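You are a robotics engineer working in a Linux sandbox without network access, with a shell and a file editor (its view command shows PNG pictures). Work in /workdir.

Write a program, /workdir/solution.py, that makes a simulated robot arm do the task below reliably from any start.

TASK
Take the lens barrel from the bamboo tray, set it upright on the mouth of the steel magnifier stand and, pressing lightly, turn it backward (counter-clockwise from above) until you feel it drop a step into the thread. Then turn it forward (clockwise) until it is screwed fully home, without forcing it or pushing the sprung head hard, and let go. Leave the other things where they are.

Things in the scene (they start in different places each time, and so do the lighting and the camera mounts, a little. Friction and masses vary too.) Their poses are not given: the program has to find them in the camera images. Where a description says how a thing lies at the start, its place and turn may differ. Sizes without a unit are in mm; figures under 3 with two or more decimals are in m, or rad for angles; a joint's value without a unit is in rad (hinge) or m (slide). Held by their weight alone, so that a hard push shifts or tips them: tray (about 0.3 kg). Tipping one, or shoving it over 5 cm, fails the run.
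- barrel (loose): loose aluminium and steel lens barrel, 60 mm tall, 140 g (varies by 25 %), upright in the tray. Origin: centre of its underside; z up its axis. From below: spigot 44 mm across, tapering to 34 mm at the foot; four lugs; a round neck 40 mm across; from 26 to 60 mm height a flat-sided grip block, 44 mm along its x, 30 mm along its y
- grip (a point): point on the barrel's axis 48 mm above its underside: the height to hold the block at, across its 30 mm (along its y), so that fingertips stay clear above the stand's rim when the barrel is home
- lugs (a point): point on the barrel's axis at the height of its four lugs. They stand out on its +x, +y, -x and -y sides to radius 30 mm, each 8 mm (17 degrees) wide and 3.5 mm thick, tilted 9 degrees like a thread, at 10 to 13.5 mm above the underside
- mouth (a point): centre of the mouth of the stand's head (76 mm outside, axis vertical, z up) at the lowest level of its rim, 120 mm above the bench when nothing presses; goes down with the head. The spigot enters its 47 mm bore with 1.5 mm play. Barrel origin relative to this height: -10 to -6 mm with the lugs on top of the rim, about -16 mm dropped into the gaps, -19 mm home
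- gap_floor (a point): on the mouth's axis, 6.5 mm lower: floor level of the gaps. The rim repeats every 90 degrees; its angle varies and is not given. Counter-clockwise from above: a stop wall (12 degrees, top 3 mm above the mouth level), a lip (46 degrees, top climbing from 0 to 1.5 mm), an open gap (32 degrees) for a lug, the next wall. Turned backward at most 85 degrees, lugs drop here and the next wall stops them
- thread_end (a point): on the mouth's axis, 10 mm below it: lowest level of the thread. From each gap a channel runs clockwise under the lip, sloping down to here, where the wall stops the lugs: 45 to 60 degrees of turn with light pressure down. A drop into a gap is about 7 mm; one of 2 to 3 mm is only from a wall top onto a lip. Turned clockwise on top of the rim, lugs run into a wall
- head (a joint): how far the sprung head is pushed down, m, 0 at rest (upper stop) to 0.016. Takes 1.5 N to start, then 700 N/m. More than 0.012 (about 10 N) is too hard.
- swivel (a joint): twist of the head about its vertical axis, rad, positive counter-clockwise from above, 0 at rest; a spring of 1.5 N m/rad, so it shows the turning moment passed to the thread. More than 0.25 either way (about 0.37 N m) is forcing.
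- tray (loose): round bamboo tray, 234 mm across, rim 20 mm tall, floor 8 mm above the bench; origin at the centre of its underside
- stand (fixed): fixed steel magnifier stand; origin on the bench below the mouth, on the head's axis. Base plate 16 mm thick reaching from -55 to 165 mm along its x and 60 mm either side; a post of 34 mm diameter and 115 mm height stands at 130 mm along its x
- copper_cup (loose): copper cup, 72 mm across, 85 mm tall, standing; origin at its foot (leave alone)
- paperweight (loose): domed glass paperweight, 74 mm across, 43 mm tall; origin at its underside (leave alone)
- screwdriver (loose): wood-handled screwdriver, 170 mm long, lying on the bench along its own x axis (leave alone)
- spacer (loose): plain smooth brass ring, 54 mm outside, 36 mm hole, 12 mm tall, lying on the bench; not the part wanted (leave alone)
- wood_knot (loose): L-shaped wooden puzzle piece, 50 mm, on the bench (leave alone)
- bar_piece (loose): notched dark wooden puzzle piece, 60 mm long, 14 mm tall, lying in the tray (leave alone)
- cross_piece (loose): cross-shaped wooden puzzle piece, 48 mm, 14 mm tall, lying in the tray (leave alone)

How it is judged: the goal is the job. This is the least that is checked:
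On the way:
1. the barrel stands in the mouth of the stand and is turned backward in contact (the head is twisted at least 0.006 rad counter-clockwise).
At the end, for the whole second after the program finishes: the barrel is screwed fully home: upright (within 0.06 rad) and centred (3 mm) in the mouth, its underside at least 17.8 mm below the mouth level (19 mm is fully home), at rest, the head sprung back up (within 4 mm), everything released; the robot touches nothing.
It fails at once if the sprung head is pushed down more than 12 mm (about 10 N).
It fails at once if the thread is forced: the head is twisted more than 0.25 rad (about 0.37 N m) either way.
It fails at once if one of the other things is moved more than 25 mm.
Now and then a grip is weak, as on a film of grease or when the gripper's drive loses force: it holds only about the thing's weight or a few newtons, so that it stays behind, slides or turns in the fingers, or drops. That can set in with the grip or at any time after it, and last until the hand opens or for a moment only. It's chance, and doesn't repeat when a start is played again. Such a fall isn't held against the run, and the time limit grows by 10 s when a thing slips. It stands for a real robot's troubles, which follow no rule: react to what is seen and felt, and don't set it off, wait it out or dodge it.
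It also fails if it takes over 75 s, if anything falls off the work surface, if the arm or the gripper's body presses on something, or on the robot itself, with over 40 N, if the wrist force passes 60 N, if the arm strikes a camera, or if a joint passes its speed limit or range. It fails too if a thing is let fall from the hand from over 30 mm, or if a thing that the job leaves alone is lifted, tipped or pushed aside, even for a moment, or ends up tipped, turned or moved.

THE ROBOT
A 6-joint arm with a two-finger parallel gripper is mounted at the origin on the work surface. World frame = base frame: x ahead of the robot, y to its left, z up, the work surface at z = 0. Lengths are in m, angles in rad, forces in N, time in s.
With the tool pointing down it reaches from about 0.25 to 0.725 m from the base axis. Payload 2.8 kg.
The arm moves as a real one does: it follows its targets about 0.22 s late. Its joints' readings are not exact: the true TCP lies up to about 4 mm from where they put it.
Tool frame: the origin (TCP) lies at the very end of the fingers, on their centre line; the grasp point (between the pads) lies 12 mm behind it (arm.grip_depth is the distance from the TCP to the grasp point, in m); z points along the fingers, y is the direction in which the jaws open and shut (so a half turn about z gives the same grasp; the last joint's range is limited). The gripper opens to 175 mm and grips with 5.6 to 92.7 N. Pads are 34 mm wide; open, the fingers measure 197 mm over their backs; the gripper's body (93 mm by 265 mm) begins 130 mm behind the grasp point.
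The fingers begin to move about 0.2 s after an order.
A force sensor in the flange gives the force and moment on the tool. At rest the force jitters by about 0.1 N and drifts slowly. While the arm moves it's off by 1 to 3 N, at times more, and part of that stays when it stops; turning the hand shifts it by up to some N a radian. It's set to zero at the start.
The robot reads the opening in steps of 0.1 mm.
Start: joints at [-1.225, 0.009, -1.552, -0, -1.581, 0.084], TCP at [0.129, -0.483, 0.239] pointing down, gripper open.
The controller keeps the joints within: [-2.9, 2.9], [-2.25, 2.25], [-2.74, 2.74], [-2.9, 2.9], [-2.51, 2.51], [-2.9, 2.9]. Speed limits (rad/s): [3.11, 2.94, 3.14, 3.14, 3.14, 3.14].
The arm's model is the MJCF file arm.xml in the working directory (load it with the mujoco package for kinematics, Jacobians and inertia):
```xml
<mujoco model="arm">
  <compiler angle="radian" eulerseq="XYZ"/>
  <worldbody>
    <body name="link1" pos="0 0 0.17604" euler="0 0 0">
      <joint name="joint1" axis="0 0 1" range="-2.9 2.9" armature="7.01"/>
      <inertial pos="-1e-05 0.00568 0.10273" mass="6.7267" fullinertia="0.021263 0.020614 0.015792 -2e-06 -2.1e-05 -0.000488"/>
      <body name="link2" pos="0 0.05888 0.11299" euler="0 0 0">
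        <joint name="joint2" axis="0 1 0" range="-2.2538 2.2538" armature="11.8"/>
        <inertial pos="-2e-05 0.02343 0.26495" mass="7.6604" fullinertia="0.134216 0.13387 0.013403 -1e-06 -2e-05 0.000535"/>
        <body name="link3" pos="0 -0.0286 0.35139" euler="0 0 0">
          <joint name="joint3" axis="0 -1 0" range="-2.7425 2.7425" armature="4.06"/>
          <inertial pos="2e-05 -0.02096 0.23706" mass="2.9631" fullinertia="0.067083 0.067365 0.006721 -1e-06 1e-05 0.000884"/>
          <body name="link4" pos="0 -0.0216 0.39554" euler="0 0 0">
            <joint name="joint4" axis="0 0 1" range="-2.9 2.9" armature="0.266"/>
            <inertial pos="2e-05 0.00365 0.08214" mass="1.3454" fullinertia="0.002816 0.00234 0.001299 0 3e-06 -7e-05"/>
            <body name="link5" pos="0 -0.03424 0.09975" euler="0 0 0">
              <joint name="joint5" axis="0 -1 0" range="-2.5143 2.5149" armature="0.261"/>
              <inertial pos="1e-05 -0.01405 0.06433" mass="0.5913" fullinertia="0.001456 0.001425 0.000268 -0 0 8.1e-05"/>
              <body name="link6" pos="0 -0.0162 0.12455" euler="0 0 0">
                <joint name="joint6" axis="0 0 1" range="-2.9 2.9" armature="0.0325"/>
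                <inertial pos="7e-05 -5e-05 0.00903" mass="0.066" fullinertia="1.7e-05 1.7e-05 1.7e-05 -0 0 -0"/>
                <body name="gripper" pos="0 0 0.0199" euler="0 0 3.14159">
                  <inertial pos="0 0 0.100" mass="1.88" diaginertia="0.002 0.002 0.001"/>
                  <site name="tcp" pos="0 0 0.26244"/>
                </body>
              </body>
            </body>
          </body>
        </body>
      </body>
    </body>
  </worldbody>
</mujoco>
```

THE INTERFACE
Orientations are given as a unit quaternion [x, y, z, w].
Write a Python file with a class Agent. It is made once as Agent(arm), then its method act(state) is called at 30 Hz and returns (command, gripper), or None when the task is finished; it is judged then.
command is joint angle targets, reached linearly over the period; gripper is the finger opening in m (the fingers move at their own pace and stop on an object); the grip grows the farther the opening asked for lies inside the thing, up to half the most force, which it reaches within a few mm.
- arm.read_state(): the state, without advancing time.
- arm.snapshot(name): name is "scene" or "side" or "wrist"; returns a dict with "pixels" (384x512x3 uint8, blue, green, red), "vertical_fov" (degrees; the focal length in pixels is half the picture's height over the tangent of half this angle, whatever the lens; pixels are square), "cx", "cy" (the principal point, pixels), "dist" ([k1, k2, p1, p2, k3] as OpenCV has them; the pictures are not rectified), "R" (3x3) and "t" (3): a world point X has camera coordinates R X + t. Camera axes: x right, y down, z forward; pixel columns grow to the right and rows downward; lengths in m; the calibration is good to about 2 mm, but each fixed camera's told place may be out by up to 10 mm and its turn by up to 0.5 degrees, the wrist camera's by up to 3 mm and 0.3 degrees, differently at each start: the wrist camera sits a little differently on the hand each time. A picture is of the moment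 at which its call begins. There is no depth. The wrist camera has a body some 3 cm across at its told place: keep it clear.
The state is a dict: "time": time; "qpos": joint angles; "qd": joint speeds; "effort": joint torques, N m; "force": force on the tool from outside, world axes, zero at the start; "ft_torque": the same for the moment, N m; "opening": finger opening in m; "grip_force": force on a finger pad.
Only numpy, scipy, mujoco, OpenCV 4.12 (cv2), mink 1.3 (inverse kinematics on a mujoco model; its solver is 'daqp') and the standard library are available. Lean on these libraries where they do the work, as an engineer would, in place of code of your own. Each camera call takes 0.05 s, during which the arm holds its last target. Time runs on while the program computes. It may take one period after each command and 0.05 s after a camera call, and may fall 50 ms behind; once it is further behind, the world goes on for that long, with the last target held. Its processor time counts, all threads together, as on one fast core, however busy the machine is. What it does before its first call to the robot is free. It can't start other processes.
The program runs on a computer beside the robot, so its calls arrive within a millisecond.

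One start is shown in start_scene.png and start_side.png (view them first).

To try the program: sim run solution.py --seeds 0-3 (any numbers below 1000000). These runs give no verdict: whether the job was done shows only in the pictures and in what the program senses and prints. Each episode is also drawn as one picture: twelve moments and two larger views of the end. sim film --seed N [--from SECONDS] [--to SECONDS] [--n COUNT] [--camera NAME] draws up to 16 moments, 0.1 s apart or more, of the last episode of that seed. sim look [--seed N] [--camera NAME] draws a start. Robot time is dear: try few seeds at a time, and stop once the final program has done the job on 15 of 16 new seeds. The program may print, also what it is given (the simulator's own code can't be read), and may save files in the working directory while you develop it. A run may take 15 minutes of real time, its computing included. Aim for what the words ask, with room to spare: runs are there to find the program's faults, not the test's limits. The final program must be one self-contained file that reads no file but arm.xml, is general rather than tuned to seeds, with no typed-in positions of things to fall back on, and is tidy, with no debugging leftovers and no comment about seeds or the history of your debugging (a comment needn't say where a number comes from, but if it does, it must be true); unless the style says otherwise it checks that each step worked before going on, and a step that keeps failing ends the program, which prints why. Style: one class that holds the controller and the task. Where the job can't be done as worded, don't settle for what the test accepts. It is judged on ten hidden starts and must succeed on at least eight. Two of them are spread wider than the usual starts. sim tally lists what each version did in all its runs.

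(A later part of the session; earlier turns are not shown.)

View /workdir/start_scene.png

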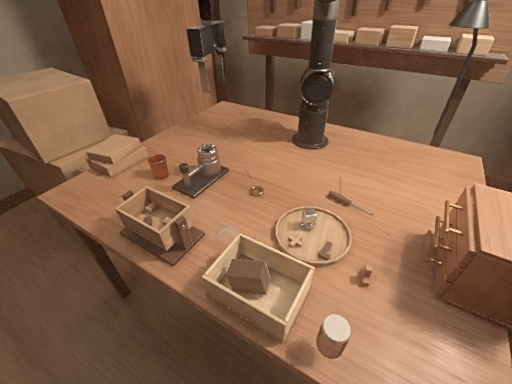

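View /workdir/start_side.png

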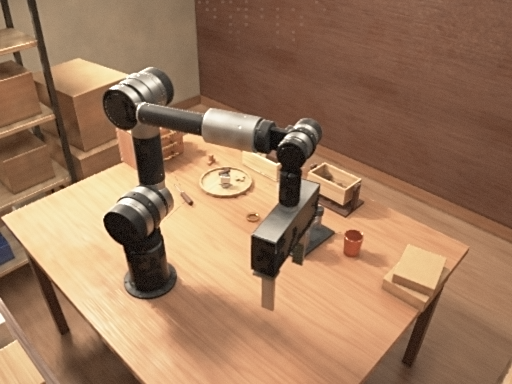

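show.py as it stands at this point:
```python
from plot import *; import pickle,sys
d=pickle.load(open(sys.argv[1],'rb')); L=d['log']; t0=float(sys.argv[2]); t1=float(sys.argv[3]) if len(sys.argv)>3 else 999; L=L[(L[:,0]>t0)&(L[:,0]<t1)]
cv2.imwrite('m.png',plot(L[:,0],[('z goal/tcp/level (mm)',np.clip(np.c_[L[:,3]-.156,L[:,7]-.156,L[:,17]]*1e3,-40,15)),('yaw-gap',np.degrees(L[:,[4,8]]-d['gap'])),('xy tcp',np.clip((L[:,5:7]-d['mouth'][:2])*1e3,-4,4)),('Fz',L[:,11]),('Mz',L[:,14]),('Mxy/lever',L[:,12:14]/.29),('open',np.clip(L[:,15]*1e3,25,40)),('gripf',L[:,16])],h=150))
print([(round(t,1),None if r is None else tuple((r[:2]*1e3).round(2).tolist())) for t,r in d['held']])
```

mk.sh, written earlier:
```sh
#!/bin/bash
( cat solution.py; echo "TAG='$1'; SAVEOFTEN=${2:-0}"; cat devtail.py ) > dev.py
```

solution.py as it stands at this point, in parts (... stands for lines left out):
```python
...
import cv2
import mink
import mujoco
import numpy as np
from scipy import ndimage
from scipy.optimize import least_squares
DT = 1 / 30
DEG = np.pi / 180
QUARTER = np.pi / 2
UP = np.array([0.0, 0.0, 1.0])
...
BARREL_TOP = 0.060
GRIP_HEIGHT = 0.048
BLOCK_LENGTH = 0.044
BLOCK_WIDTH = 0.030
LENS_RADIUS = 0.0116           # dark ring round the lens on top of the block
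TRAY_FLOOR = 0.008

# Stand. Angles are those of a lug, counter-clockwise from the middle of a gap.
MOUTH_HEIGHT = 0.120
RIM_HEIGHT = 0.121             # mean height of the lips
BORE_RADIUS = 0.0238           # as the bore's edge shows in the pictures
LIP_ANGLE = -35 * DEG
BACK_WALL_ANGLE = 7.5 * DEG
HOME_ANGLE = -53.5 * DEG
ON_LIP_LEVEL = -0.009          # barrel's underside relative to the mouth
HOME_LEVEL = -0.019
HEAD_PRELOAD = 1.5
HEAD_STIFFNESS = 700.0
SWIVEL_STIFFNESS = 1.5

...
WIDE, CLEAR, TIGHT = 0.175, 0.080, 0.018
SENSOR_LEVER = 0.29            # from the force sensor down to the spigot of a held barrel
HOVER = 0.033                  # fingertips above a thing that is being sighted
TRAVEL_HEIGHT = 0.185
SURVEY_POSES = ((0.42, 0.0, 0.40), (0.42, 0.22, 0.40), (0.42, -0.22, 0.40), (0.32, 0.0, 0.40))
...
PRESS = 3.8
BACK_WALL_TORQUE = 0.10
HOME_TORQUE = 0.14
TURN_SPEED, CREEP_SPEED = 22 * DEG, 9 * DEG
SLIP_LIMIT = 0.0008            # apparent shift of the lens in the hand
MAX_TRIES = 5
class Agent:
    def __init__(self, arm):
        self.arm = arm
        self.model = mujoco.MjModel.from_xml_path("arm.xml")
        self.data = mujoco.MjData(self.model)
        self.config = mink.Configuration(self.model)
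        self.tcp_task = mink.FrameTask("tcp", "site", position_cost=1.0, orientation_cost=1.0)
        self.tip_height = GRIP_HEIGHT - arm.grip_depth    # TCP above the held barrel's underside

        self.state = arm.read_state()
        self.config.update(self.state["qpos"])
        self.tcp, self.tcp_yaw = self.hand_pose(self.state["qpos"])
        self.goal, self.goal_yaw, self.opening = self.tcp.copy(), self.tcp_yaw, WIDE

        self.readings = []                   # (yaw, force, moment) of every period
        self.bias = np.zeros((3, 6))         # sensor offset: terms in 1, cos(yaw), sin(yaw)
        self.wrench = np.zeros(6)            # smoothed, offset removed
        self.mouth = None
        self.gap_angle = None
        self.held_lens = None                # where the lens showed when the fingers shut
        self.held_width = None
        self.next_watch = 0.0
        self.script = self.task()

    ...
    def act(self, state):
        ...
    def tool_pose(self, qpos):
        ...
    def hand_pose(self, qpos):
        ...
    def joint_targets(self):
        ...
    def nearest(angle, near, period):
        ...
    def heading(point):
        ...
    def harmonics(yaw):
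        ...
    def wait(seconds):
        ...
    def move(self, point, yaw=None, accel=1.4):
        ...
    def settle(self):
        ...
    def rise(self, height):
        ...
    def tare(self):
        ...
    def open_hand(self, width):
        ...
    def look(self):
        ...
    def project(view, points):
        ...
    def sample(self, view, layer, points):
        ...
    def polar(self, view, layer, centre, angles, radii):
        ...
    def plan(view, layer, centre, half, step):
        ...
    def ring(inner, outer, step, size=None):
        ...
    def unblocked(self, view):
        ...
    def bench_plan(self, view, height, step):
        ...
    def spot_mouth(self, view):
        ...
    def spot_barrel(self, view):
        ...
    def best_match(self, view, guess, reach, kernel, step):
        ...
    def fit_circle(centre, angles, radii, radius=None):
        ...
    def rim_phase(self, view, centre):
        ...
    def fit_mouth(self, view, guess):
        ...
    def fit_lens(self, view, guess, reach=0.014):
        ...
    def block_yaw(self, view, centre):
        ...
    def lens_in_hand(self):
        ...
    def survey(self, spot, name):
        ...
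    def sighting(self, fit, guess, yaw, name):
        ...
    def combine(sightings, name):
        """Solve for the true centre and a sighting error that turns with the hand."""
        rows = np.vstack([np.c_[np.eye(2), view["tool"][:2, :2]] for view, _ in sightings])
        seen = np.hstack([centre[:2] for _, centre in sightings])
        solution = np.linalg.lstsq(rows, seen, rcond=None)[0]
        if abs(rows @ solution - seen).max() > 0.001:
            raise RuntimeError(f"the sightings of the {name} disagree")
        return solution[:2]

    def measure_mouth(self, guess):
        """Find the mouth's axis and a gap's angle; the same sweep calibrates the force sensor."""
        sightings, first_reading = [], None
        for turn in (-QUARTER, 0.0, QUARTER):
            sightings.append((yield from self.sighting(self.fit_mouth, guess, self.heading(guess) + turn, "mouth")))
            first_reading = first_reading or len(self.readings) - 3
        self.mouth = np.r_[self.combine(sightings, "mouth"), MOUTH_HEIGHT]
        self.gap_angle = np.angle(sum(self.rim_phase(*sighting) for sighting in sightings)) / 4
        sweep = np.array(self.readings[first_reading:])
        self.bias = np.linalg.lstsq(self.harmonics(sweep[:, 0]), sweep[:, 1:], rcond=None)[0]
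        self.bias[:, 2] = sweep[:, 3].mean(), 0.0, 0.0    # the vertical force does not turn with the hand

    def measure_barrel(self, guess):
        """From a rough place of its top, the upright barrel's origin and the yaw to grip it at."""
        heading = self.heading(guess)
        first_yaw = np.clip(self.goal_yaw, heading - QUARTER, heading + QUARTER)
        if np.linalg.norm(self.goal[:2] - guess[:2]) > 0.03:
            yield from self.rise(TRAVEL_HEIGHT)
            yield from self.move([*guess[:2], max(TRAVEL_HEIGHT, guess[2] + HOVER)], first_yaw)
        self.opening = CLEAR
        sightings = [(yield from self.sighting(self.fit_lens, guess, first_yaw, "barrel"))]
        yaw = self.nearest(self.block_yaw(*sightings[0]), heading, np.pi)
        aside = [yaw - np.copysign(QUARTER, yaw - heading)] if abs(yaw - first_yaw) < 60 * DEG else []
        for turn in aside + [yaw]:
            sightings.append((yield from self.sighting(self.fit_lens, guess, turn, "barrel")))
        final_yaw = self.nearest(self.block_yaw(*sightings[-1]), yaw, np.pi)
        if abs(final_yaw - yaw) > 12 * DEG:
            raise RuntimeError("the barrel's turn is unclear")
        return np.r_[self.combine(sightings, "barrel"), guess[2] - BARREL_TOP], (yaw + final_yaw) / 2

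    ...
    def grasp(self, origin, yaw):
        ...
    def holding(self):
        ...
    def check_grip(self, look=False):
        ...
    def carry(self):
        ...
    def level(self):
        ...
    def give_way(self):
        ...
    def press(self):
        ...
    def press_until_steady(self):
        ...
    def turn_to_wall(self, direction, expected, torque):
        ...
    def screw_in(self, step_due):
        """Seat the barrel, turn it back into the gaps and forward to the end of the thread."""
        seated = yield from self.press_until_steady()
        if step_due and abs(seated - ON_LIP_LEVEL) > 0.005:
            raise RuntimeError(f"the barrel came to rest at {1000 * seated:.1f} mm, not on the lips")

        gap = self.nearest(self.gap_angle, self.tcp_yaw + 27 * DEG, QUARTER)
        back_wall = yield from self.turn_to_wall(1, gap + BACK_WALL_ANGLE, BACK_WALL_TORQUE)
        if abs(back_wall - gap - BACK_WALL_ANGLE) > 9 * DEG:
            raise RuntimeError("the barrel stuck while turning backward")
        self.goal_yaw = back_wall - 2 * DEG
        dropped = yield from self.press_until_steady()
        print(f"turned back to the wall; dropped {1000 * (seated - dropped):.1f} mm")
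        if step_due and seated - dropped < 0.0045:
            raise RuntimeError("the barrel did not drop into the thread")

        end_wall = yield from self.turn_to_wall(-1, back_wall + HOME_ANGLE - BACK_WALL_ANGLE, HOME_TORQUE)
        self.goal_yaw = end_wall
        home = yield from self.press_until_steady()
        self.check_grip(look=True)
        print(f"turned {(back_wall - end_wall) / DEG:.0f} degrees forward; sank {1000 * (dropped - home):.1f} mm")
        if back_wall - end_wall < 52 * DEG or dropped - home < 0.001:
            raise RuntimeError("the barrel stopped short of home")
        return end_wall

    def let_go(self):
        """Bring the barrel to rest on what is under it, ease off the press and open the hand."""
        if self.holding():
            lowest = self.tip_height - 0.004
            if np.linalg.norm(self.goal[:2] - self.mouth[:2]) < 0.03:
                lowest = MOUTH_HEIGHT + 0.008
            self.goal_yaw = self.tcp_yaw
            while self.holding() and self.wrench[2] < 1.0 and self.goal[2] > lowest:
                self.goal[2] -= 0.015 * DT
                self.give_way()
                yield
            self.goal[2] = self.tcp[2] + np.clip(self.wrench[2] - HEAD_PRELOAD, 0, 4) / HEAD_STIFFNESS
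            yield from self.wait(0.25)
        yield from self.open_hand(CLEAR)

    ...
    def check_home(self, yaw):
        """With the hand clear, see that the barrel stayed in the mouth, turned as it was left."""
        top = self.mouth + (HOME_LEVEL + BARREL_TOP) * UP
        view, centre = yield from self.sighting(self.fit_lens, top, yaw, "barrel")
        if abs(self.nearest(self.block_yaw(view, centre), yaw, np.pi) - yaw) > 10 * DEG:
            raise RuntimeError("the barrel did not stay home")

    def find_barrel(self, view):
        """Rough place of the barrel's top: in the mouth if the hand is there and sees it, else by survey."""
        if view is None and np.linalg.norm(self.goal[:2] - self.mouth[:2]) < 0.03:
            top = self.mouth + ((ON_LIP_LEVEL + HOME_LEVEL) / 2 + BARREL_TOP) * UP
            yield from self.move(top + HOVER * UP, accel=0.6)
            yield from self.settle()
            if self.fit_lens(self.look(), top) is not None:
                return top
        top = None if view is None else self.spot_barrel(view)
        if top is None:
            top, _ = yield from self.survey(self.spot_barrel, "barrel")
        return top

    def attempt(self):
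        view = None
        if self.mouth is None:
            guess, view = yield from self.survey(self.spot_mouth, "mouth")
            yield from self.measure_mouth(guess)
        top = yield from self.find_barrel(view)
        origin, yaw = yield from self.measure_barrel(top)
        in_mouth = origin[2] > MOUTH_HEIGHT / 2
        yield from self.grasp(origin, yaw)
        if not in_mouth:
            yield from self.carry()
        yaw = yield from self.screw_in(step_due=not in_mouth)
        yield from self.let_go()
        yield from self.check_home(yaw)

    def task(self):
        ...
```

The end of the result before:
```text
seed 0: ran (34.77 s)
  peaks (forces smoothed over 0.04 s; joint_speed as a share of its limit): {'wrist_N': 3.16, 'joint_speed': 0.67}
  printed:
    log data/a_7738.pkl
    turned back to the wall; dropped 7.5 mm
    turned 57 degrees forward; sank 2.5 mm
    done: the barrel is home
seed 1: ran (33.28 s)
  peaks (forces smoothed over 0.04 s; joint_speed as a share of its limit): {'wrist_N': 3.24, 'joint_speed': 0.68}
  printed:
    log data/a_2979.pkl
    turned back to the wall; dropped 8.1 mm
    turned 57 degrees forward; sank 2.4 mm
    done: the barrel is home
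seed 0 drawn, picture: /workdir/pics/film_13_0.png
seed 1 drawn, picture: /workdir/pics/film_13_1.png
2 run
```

```bash
cd /workdir; python show.py data/a_7738.pkl 17
```

View /workdir/m.png

View /workdir/pics/film_13_0.png

```text
[(17.1, (-3.89, -1.96)), (17.9, (-3.89, -1.95)), (18.9, (-3.88, -1.94)), (20.7, (-3.89, -1.92)), (21.9, (-3.9, -1.94)), (22.3, (-3.91, -1.95)), (22.8, (-3.92, -1.96)), (23.3, (-3.9, -1.95)), (23.8, (-3.93, -1.94)), (24.3, (-3.92, -1.95)), (24.8, (-3.9, -1.95)), (25.2, (-3.89, -1.95)), (25.7, (-3.93, -1.94)), (26.2, (-3.94, -1.93)), (26.7, (-3.92, -1.92)), (27.2, (-3.92, -1.94)), (27.6, (-3.92, -1.97)), (28.1, (-3.94, -1.96)), (28.6, (-3.93, -1.92)), (29.1, (-3.92, -1.94)), (29.6, (-3.92, -1.95)), (30.0, (-3.89, -1.96)), (30.5, (-3.86, -1.94)), (31.0, (-3.85, -1.94)), (31.5, (-3.88, -1.93)), (31.6, (-3.87, -1.93))]
```

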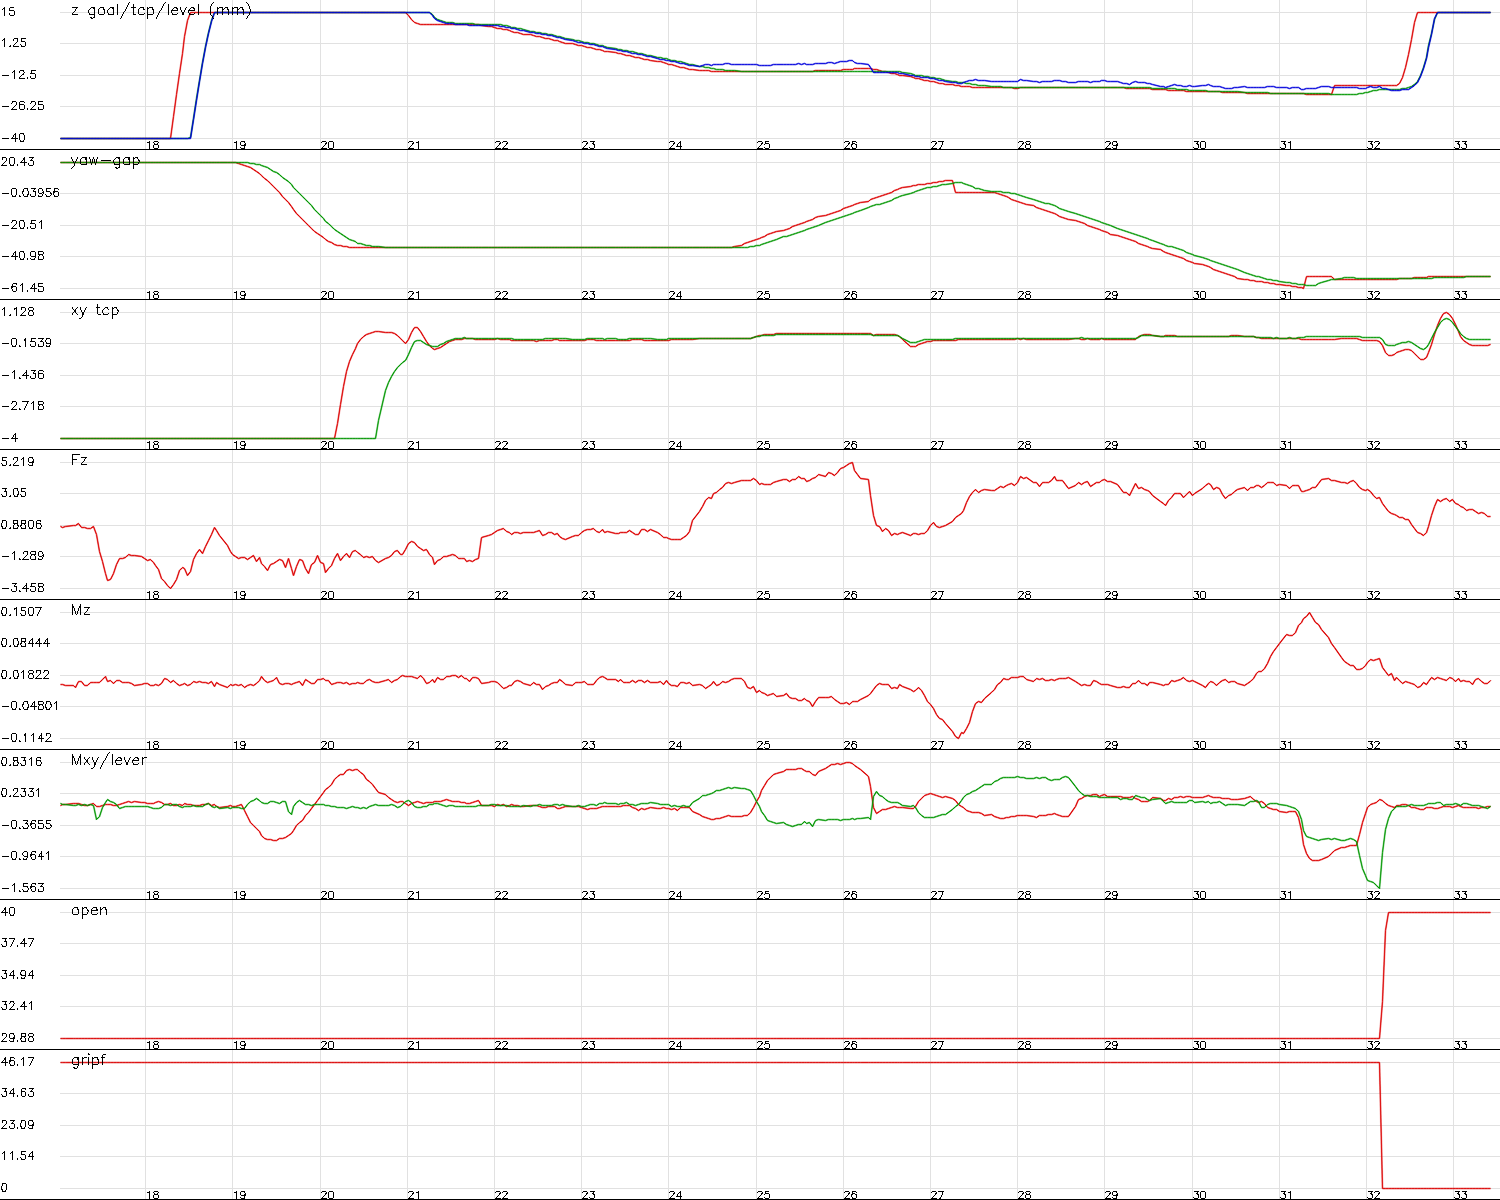

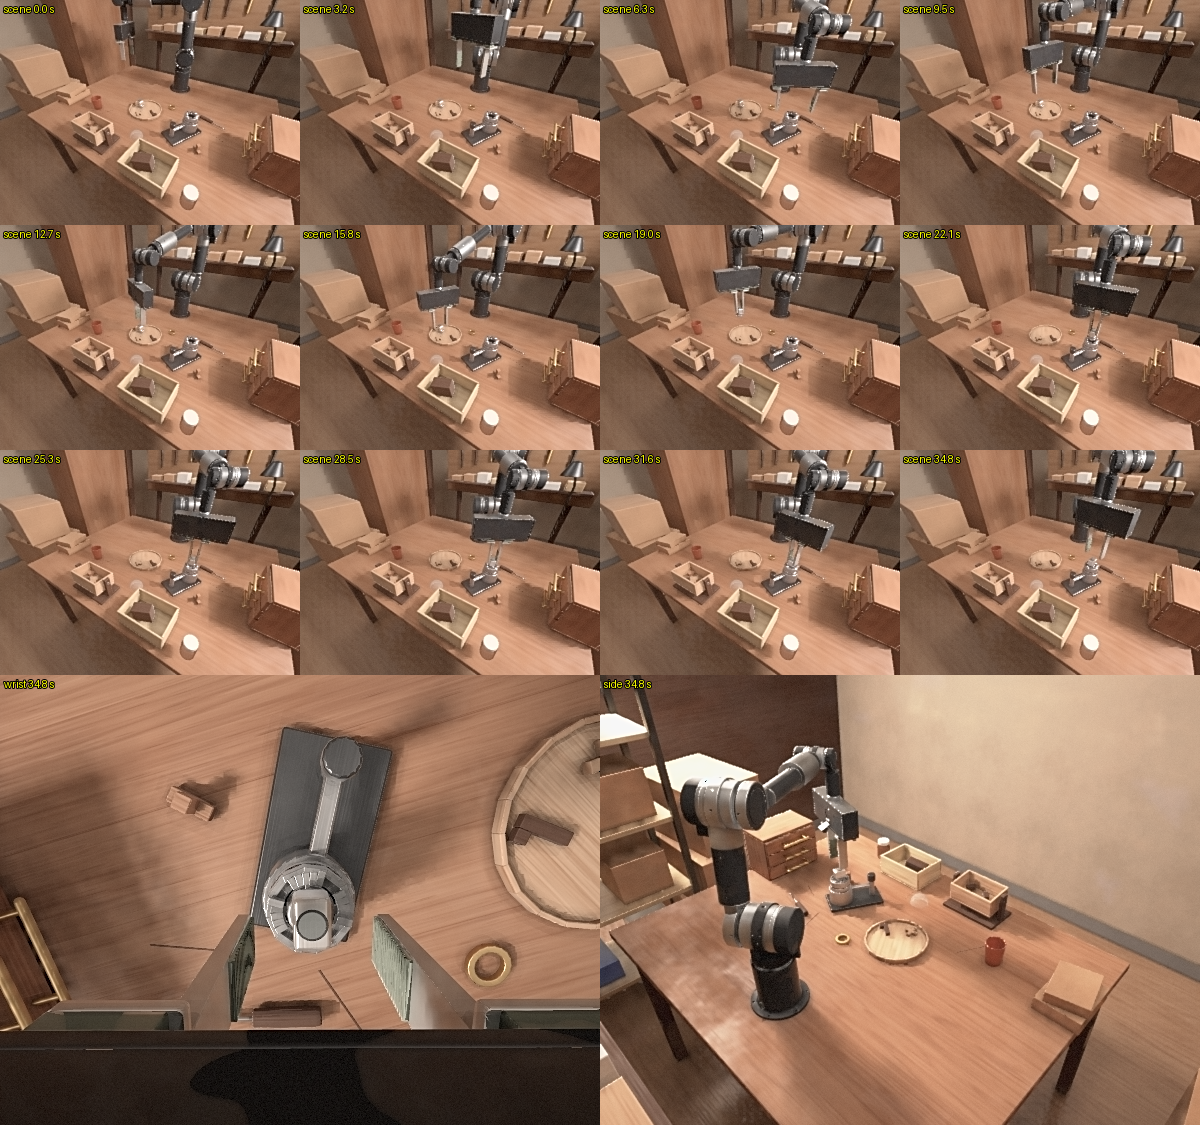

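```bash
cd /workdir; python - <<'E'
s=open('solution.py').read()
s=s.replace("BACK_WALL_ANGLE = 7.5 * DEG","BACK_WALL_ANGLE = 4 * DEG").replace("HOME_ANGLE = -53.5 * DEG","HOME_ANGLE = -53 * DEG")
s=s.replace("""        self.goal_yaw = end_wall
""","""        self.goal_yaw = end_wall
        for _ in range(12):
            yield from self.press()
""")
s=s.replace("end_wall < 52 * DEG","end_wall < 50 * DEG")
s=s.replace("""dropped {1000 * (seated - dropped):.1f} mm")""","""dropped {1000 * (seated - dropped):.1f} mm", seated, (back_wall-gap)/DEG)""")
open('solution.py','w').write(s)
E
./mk.sh b; sim run dev.py --seeds 10-17
```

```text
seed 10: ran (35.1 s)
  peaks (forces smoothed over 0.04 s; joint_speed as a share of its limit): {'wrist_N': 3.37, 'joint_speed': 0.69}
  printed:
    log data/b_3311.pkl
    turned back to the wall; dropped 7.0 mm -0.008437123938464592 1.1801229026317135
    turned 57 degrees forward; sank 3.5 mm
    done: the barrel is home
seed 11: ran (33.17 s)
  peaks (forces smoothed over 0.04 s; joint_speed as a share of its limit): {'wrist_N': 3.34, 'joint_speed': 0.65}
  printed:
    log data/b_5034.pkl
    turned back to the wall; dropped 7.3 mm -0.00855382433806233 3.1597635635907895
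    turned 56 degrees forward; sank 2.7 mm
    done: the barrel is home
seed 12: ran (46.65 s)
  peaks (forces smoothed over 0.04 s; joint_speed as a share of its limit): {'wrist_N': 3.07, 'joint_speed': 0.67}
  printed:
    log data/b_2168.pkl
    15.7 s: the barrel slid in the fingers
    turned back to the wall; dropped 7.5 mm -0.007887681638646067 2.399515147177592
    turned 57 degrees forward; sank 3.8 mm
    done: the barrel is home
seed 13: ran (48.1 s)
  peaks (forces smoothed over 0.04 s; joint_speed as a share of its limit): {'wrist_N': 3.69, 'joint_speed': 0.68}
  printed:
    log data/b_7750.pkl
    17.9 s: the barrel slid in the fingers
    turned back to the wall; dropped 6.7 mm -0.009387468236853038 3.311349198216307
    turned 56 degrees forward; sank 3.5 mm
    done: the barrel is home
seed 14: ran (33.6 s)
  peaks (forces smoothed over 0.04 s; joint_speed as a share of its limit): {'wrist_N': 3.36, 'joint_speed': 0.68}
  printed:
    log data/b_2986.pkl
    turned back to the wall; dropped 7.4 mm -0.008278863428773743 3.163987829281307
    turned 57 degrees forward; sank 3.3 mm
    done: the barrel is home
seed 15: ran (37.33 s)
  peaks (forces smoothed over 0.04 s; joint_speed as a share of its limit): {'wrist_N': 3.51, 'joint_speed': 0.68}
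  printed:
    log data/b_4527.pkl
    turned back to the wall; dropped 6.5 mm -0.009199660351885386 6.876229876123243
    turned 56 degrees forward; sank 3.1 mm
    done: the barrel is home
seed 16: ran (35.02 s)
  peaks (forces smoothed over 0.04 s; joint_speed as a share of its limit): {'wrist_N': 3.31, 'joint_speed': 0.67}
  printed:
    log data/b_0151.pkl
    turned back to the wall; dropped 7.5 mm -0.008695739366187963 3.171957443801566
    turned 57 degrees forward; sank 2.7 mm
    done: the barrel is home
seed 17: ran (35.32 s)
  peaks (forces smoothed over 0.04 s; joint_speed as a share of its limit): {'wrist_N': 3.55, 'joint_speed': 0.69}
  printed:
    log data/b_1758.pkl
    turned back to the wall; dropped 7.6 mm -0.008292253339773478 3.537443175843683
    turned 57 degrees forward; sank 3.0 mm
    done: the barrel is home
seed 10 drawn, picture: /workdir/pics/film_21_10.png
seed 11 drawn, picture: /workdir/pics/film_21_11.png
seed 12 drawn, picture: /workdir/pics/film_21_12.png
seed 13 drawn, picture: /workdir/pics/film_21_13.png
seed 14 drawn, picture: /workdir/pics/film_21_14.png
seed 15 drawn, picture: /workdir/pics/film_21_15.png
seed 16 drawn, picture: /workdir/pics/film_21_16.png
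seed 17 drawn, picture: /workdir/pics/film_21_17.png
8 run
```

```bash
cd /workdir; python show.py data/b_2168.pkl 13 20; cp m.png m1.png; python show.py data/b_7750.pkl 14 22; python - <<'E'
import cv2,numpy as np,pickle
r=[]
for f,t in (('b_2168',15.7),('b_7750',17.9)):
    d=pickle.load(open(f'data/{f}.pkl','rb')); sh=[s for s in d['shots'] if t-2<s['time']<t+8]
    r.append(np.hstack([s['pixels'][100:300,156:356] for s in (sh+sh)[:7]])); print([round(s['time'],1) for s in sh])
cv2.imwrite('z.png',np.vstack(r)); 
E
```

View /workdir/z.png

View /workdir/m.png

```text
[(14.9, (-1.36, -0.93)), (15.7, (1.86, -0.43)), (15.7, (1.96, -0.46)), (28.3, (-1.51, -0.94)), (29.1, (-1.51, -0.95)), (30.1, (-1.49, -0.94)), (31.8, (-1.49, -0.97)), (33.0, (-1.47, -0.97)), (33.5, (-1.48, -0.97)), (34.0, (-1.48, -0.96)), (34.5, (-1.5, -0.96)), (35.0, (-1.48, -0.97)), (35.4, (-1.47, -0.98)), (35.9, (-1.49, -0.97)), (36.4, (-1.49, -0.98)), (36.9, (-1.54, -0.95)), (37.4, (-1.51, -0.98)), (37.9, (-1.51, -0.97)), (38.3, (-1.52, -0.97)), (38.8, (-1.51, -0.98)), (39.3, (-1.52, -0.98)), (39.8, (-1.53, -0.93)), (40.3, (-1.53, -0.95)), (40.8, (-1.51, -0.97)), (41.2, (-1.46, -0.98)), (41.7, (-1.45, -0.98)), (42.2, (-1.41, -0.99)), (42.7, (-1.42, -1.0)), (43.2, (-1.43, -1.0)), (43.5, (-1.42, -0.98))]
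[(17.1, (-1.89, -3.12)), (17.9, (1.04, -2.68)), (17.9, (1.12, -2.64)), (29.8, (-1.91, -3.06)), (30.6, (-1.89, -3.09)), (31.6, (-1.9, -3.11)), (33.1, (-1.88, -3.09)), (34.4, (-1.88, -3.1)), (34.9, (-1.88, -3.1)), (35.4, (-1.89, -3.1)), (35.9, (-1.88, -3.08)), (36.3, (-1.88, -3.1)), (36.8, (-1.89, -3.08)), (37.3, (-1.9, -3.09)), (37.8, (-1.91, -3.1)), (38.3, (-1.93, -3.12)), (38.8, (-1.94, -3.08)), (39.2, (-1.93, -3.05)), (39.7, (-1.94, -3.06)), (40.2, (-1.93, -3.07)), (40.7, (-1.95, -3.05)), (41.2, (-1.93, -3.08)), (41.6, (-1.93, -3.08)), (42.1, (-1.9, -3.1)), (42.6, (-1.87, -3.07)), (43.1, (-1.88, -3.11)), (43.6, (-1.86, -3.1)), (44.1, (-1.86, -3.12)), (44.5, (-1.87, -3.12)), (44.9, (-1.88, -3.1))]
[14.9, 15.7, 15.7, 19.6, 22.0]
[17.1, 17.9, 17.9, 21.8, 24.3, 25.5]
```

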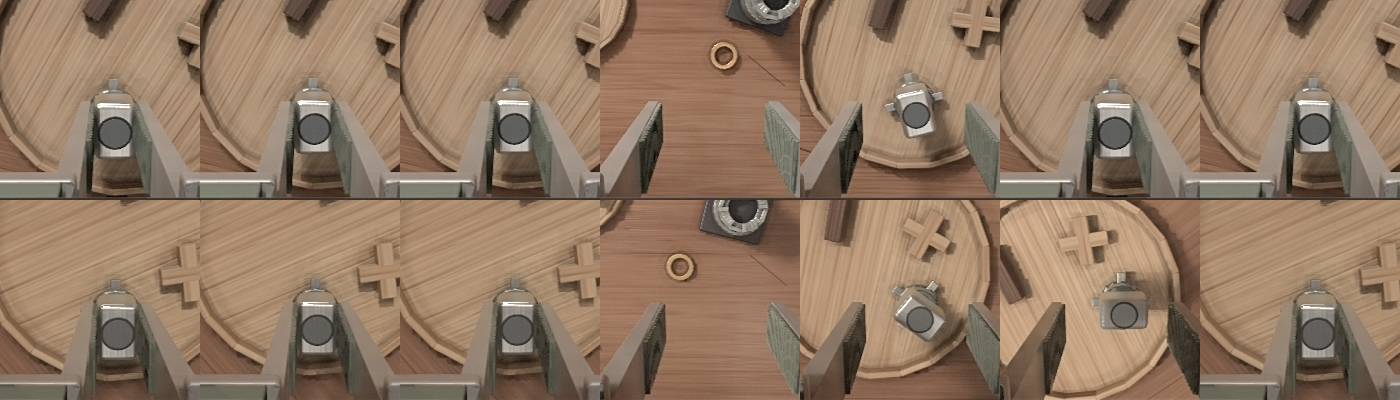

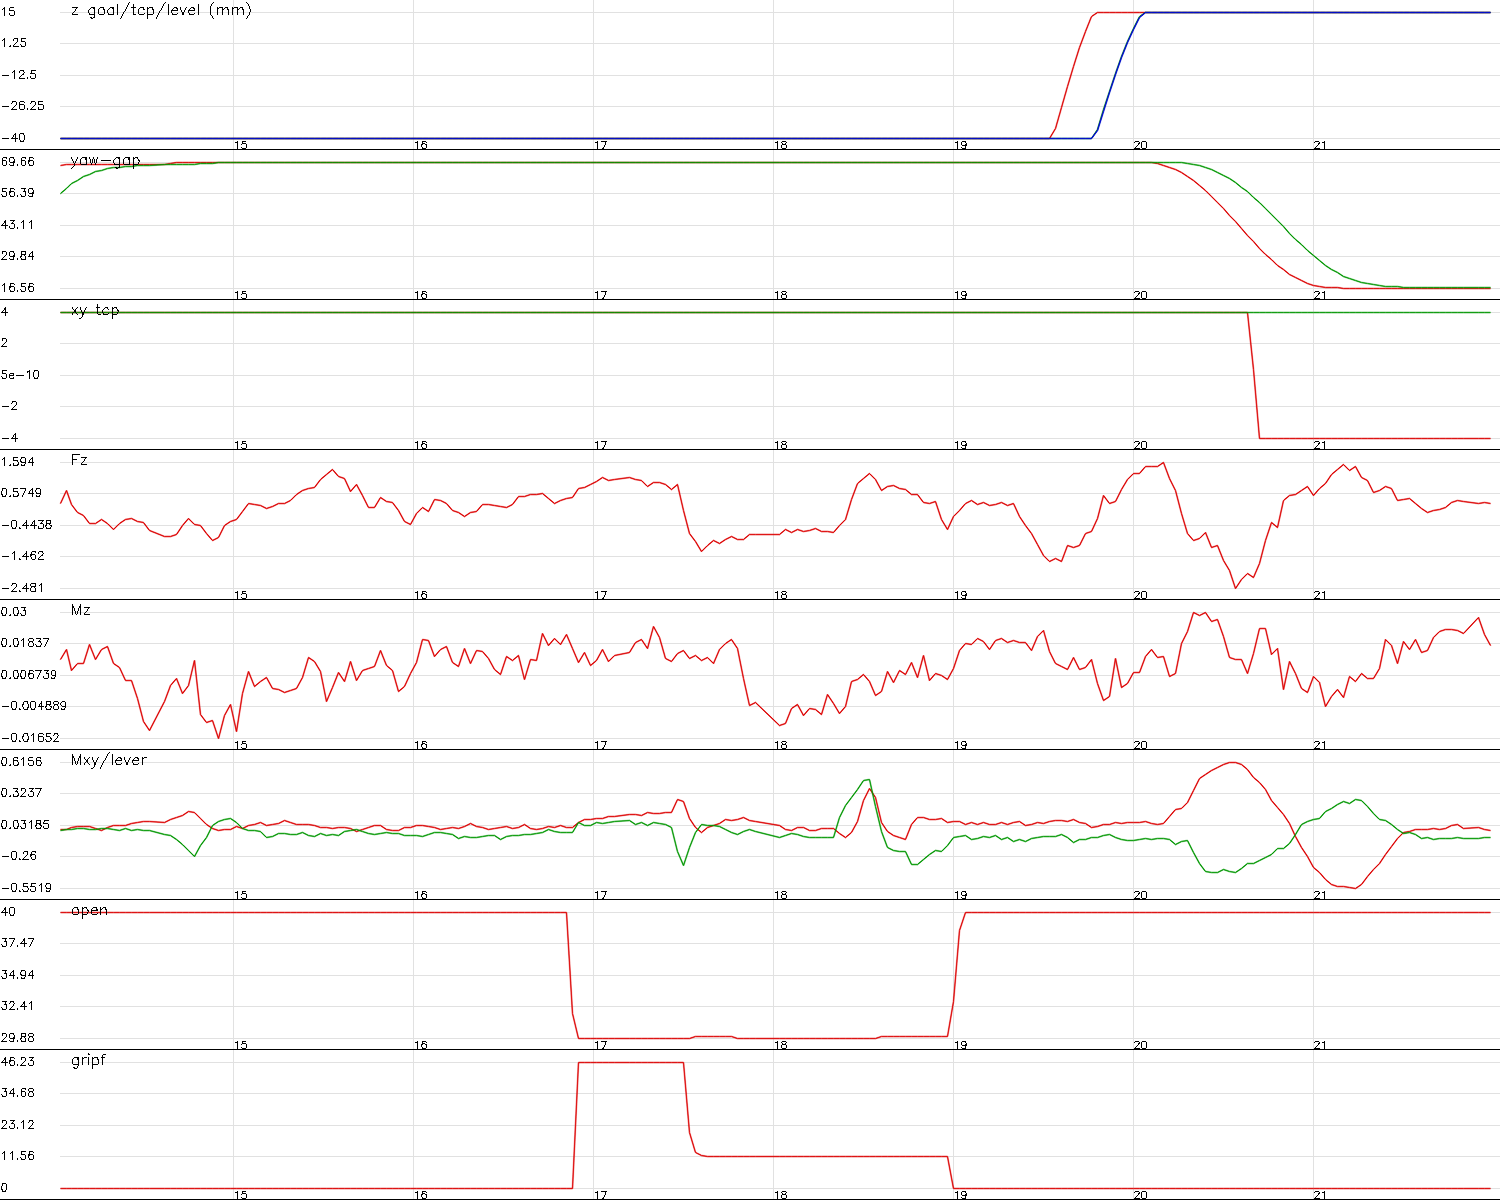

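```bash
cd /workdir; python - <<'E'
import pickle,glob,numpy as np
for f in sorted(glob.glob('data/[ab]_*')):
    L=pickle.load(open(f,'rb'))['log']; k=(abs(L[:,15]-.03)<.001); k=k&np.roll(k,3)&np.roll(k,-3); w=L[k&(L[:,16]<40),0]
    print(f,'weak',(w.min(),w.max(),L[k,16].min()) if len(w) else None,'Fz max',L[L[:,0]>L[-1,0]-12,11].max().round(2),'Mz',L[L[:,0]>L[-1,0]-12,14].min().round(3),L[L[:,0]>L[-1,0]-12,14].max().round(3),'lat',(np.linalg.norm(L[L[:,0]>L[-1,0]-12,12:14],axis=1)/.29).max().round(1))
s=open('solution.py').read()
s=s.replace("""mm", seated, (back_wall-gap)/DEG)""","""mm")""")
s=s.replace("BACK_WALL_ANGLE = 4 * DEG","BACK_WALL_ANGLE = 3 * DEG").replace("HOME_ANGLE = -53 * DEG","HOME_ANGLE = -54 * DEG")
s=s.replace("        return solution[:2]\n","        return solution[:2], solution[2:]\n")
s=s.replace('''np.r_[self.combine(sightings, "mouth"), MOUTH_HEIGHT]''','''np.r_[self.combine(sightings, "mouth")[0], MOUTH_HEIGHT]''')
s=s.replace('''        return np.r_[self.combine(sightings, "barrel"), guess[2] - BARREL_TOP], (yaw + final_yaw) / 2
''','''        centre, error = self.combine(sightings, "barrel")
        if self.tray_error is None:
            self.tray_error = error
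        # The camera looks on at a slant, so a lens at another height than guessed changes the error.
        view = sightings[-1][0]
        ray = view["tool"].T @ (-view["R"].T @ view["t"] - guess)
        higher = (error[0] - self.tray_error[0]) * ray[2] / ray[0]
        return np.r_[centre, guess[2] + higher - BARREL_TOP], (yaw + final_yaw) / 2
''')
s=s.replace("""        self.held_lens = None                # where""","""        self.tray_error = None               # sighting error of the lens at its known first height
        self.held_lens = None                # where""")
a=s.index("    def find_barrel"); b=s.index("    def attempt")
s=s[:a]+'''    def over_mouth(self):
        return np.linalg.norm(self.goal[:2] - self.mouth[:2]) < 0.02

    def find_again(self):
        """Rough place of the top of a barrel that was let go or lost: under the hand, else by survey."""
        if self.over_mouth():
            below = self.mouth + ((ON_LIP_LEVEL + HOME_LEVEL) / 2 + BARREL_TOP) * UP
        else:
            below = np.r_[self.goal[:2], TRAY_FLOOR + BARREL_TOP]
        if self.over_mouth() or self.goal[2] < below[2] + HOVER:
            yield from self.move(below + HOVER * UP, accel=0.6)
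            yield from self.settle()
            if self.fit_lens(self.look(), below) is not None:
                return below
        top, _ = yield from self.survey(self.spot_barrel, "barrel")
        return top

'''+s[b:]
s=s.replace('''        view = None
        if self.mouth is None:
            guess, view = yield from self.survey(self.spot_mouth, "mouth")
            yield from self.measure_mouth(guess)
        top = yield from self.find_barrel(view)
''','''        if self.mouth is None:
            guess, view = yield from self.survey(self.spot_mouth, "mouth")
            yield from self.measure_mouth(guess)
            top = self.spot_barrel(view)
            if top is None:
                top, _ = yield from self.survey(self.spot_barrel, "barrel")
        else:
            top = yield from self.find_again()
''')
s=s.replace("if np.linalg.norm(self.goal[:2] - self.mouth[:2]) < 0.03:\n                lowest","if self.over_mouth():\n                lowest")
open('solution.py','w').write(s)
E
cat > inj1.py <<'E'

_B=Agent
class Agent(_B):
    fired=0
    def measure_barrel(s,g):
        r=yield from super().measure_barrel(g); print('barrel',r[0].round(4),np.degrees(r[1]).round(1),'t',round(s.state['time'],1),'mouth',s.mouth.round(4)); return r
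    def press(s):
        a=np.degrees(s.nearest(s.tcp_yaw-s.gap_angle,-25*DEG,QUARTER))
        if s.fired==0 and s.wrench[2]>3 and -22<a<-18 and s.level()>-.012: s.fired=1; raise RuntimeError('injected on lip')
        if s.fired==1 and s.wrench[2]>2 and -32<a<-28 and s.level()<-.014: s.fired=2; raise RuntimeError('injected in channel')
        yield from super().press()
E
cat > inj2.py <<'E'

_B=Agent
class Agent(_B):
    fired=0
    def measure_barrel(s,g):
        r=yield from super().measure_barrel(g); s.o=r[0]; print('barrel',r[0].round(4),np.degrees(r[1]).round(1),'t',round(s.state['time'],1),'mouth',s.mouth.round(4)); return r
    def act(s,st):
        r=super().act(st)
        if r is None: return r
        if not s.fired and s.opening==TIGHT and np.linalg.norm(s.goal[:2]-s.o[:2])>0.06: s.fired=st['time']; print('injected drop')
        if s.fired and st['time']<s.fired+.4: return r[0],0.032
        return r
E
./mk.sh c; cat dev.py inj1.py > dev1.py; cat dev.py inj2.py > dev2.py; sim run dev1.py --seeds 20; sim run dev2.py --seeds 21-22
```

```text
data/a_2979.pkl weak None Fz max 4.58 Mz -0.122 0.159 lat 1.2
data/a_7738.pkl weak None Fz max 5.22 Mz -0.114 0.151 lat 1.6
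data/b_0151.pkl weak None Fz max 4.67 Mz -0.107 0.159 lat 1.4
data/b_1758.pkl weak None Fz max 4.87 Mz -0.11 0.154 lat 2.6
data/b_2168.pkl weak (np.float64(14.8667), np.float64(16.5833), np.float64(9.617769420146942)) Fz max 4.93 Mz -0.111 0.165 lat 1.8
data/b_2986.pkl weak None Fz max 4.59 Mz -0.115 0.147 lat 2.2
data/b_3311.pkl weak None Fz max 4.73 Mz -0.131 0.154 lat 2.4
data/b_4527.pkl weak None Fz max 5.21 Mz -0.11 0.148 lat 1.3
data/b_5034.pkl weak None Fz max 4.71 Mz -0.104 0.155 lat 2.0
data/b_7750.pkl weak (np.float64(17.5333), np.float64(18.8667), np.float64(11.418469995260239)) Fz max 5.2 Mz -0.118 0.152 lat 2.9
seed 20: ran (79.08 s)
  peaks (forces smoothed over 0.04 s; joint_speed as a share of its limit): {'wrist_N': 5.87, 'joint_speed': 0.68}
  printed:
    log data/c_7572.pkl
    barrel [0.4425 0.0657 0.008 ] -77.0 t 13.1 mouth [ 0.487  -0.1976  0.12  ]
    24.1 s: injected on lip
    barrel [ 0.4864 -0.1976  0.1123] 6.0 t 30.0 mouth [ 0.487  -0.1976  0.12  ]
    33.9 s: the barrel slid in the fingers
    barrel [ 0.486  -0.1976  0.1123] 2.0 t 39.9 mouth [ 0.487  -0.1976  0.12  ]
    43.4 s: the barrel slid in the fingers
    barrel [ 0.4857 -0.1961  0.1122] -1.0 t 49.8 mouth [ 0.487  -0.1976  0.12  ]
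    turned back to the wall; dropped 7.3 mm
    58.3 s: injected in channel
    barrel [ 0.4865 -0.1977  0.1032] 1.0 t 64.3 mouth [ 0.487  -0.1976  0.12  ]
    turned back to the wall; dropped -0.3 mm
    turned 55 degrees forward; sank 2.2 mm
    done: the barrel is home
seed 20 drawn, picture: /workdir/pics/film_22_20.png
1 run
seed 21: stopped at 24.11 s: the force at the wrist passed 60 N (24.11 s)
  peaks (forces smoothed over 0.04 s; joint_speed as a share of its limit): {'wrist_N': 60.8, 'joint_speed': 0.67}
  printed:
    log data/c_9641.pkl
    barrel [ 0.4909 -0.0436  0.008 ] 73.0 t 14.4 mouth [0.5168 0.2833 0.12  ]
    injected drop
    19.9 s: the barrel was lost
seed 22: ran (40.37 s)
  peaks (forces smoothed over 0.04 s; joint_speed as a share of its limit): {'wrist_N': 3.23, 'joint_speed': 0.67}
  printed:
    log data/c_7616.pkl
    barrel [0.4076 0.2028 0.008 ] 52.0 t 14.6 mouth [ 0.5575 -0.1293  0.12  ]
    injected drop
    20.1 s: the barrel was lost
    24.7 s: the barrel cannot be made out from close by
    29.5 s: the barrel cannot be made out from close by
    34.3 s: the barrel cannot be made out from close by
    39.1 s: the barrel cannot be made out from close by
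    giving up after 5 tries
seed 21 drawn, picture: /workdir/pics/film_24_21.png
seed 22 drawn, picture: /workdir/pics/film_24_22.png
2 run
```

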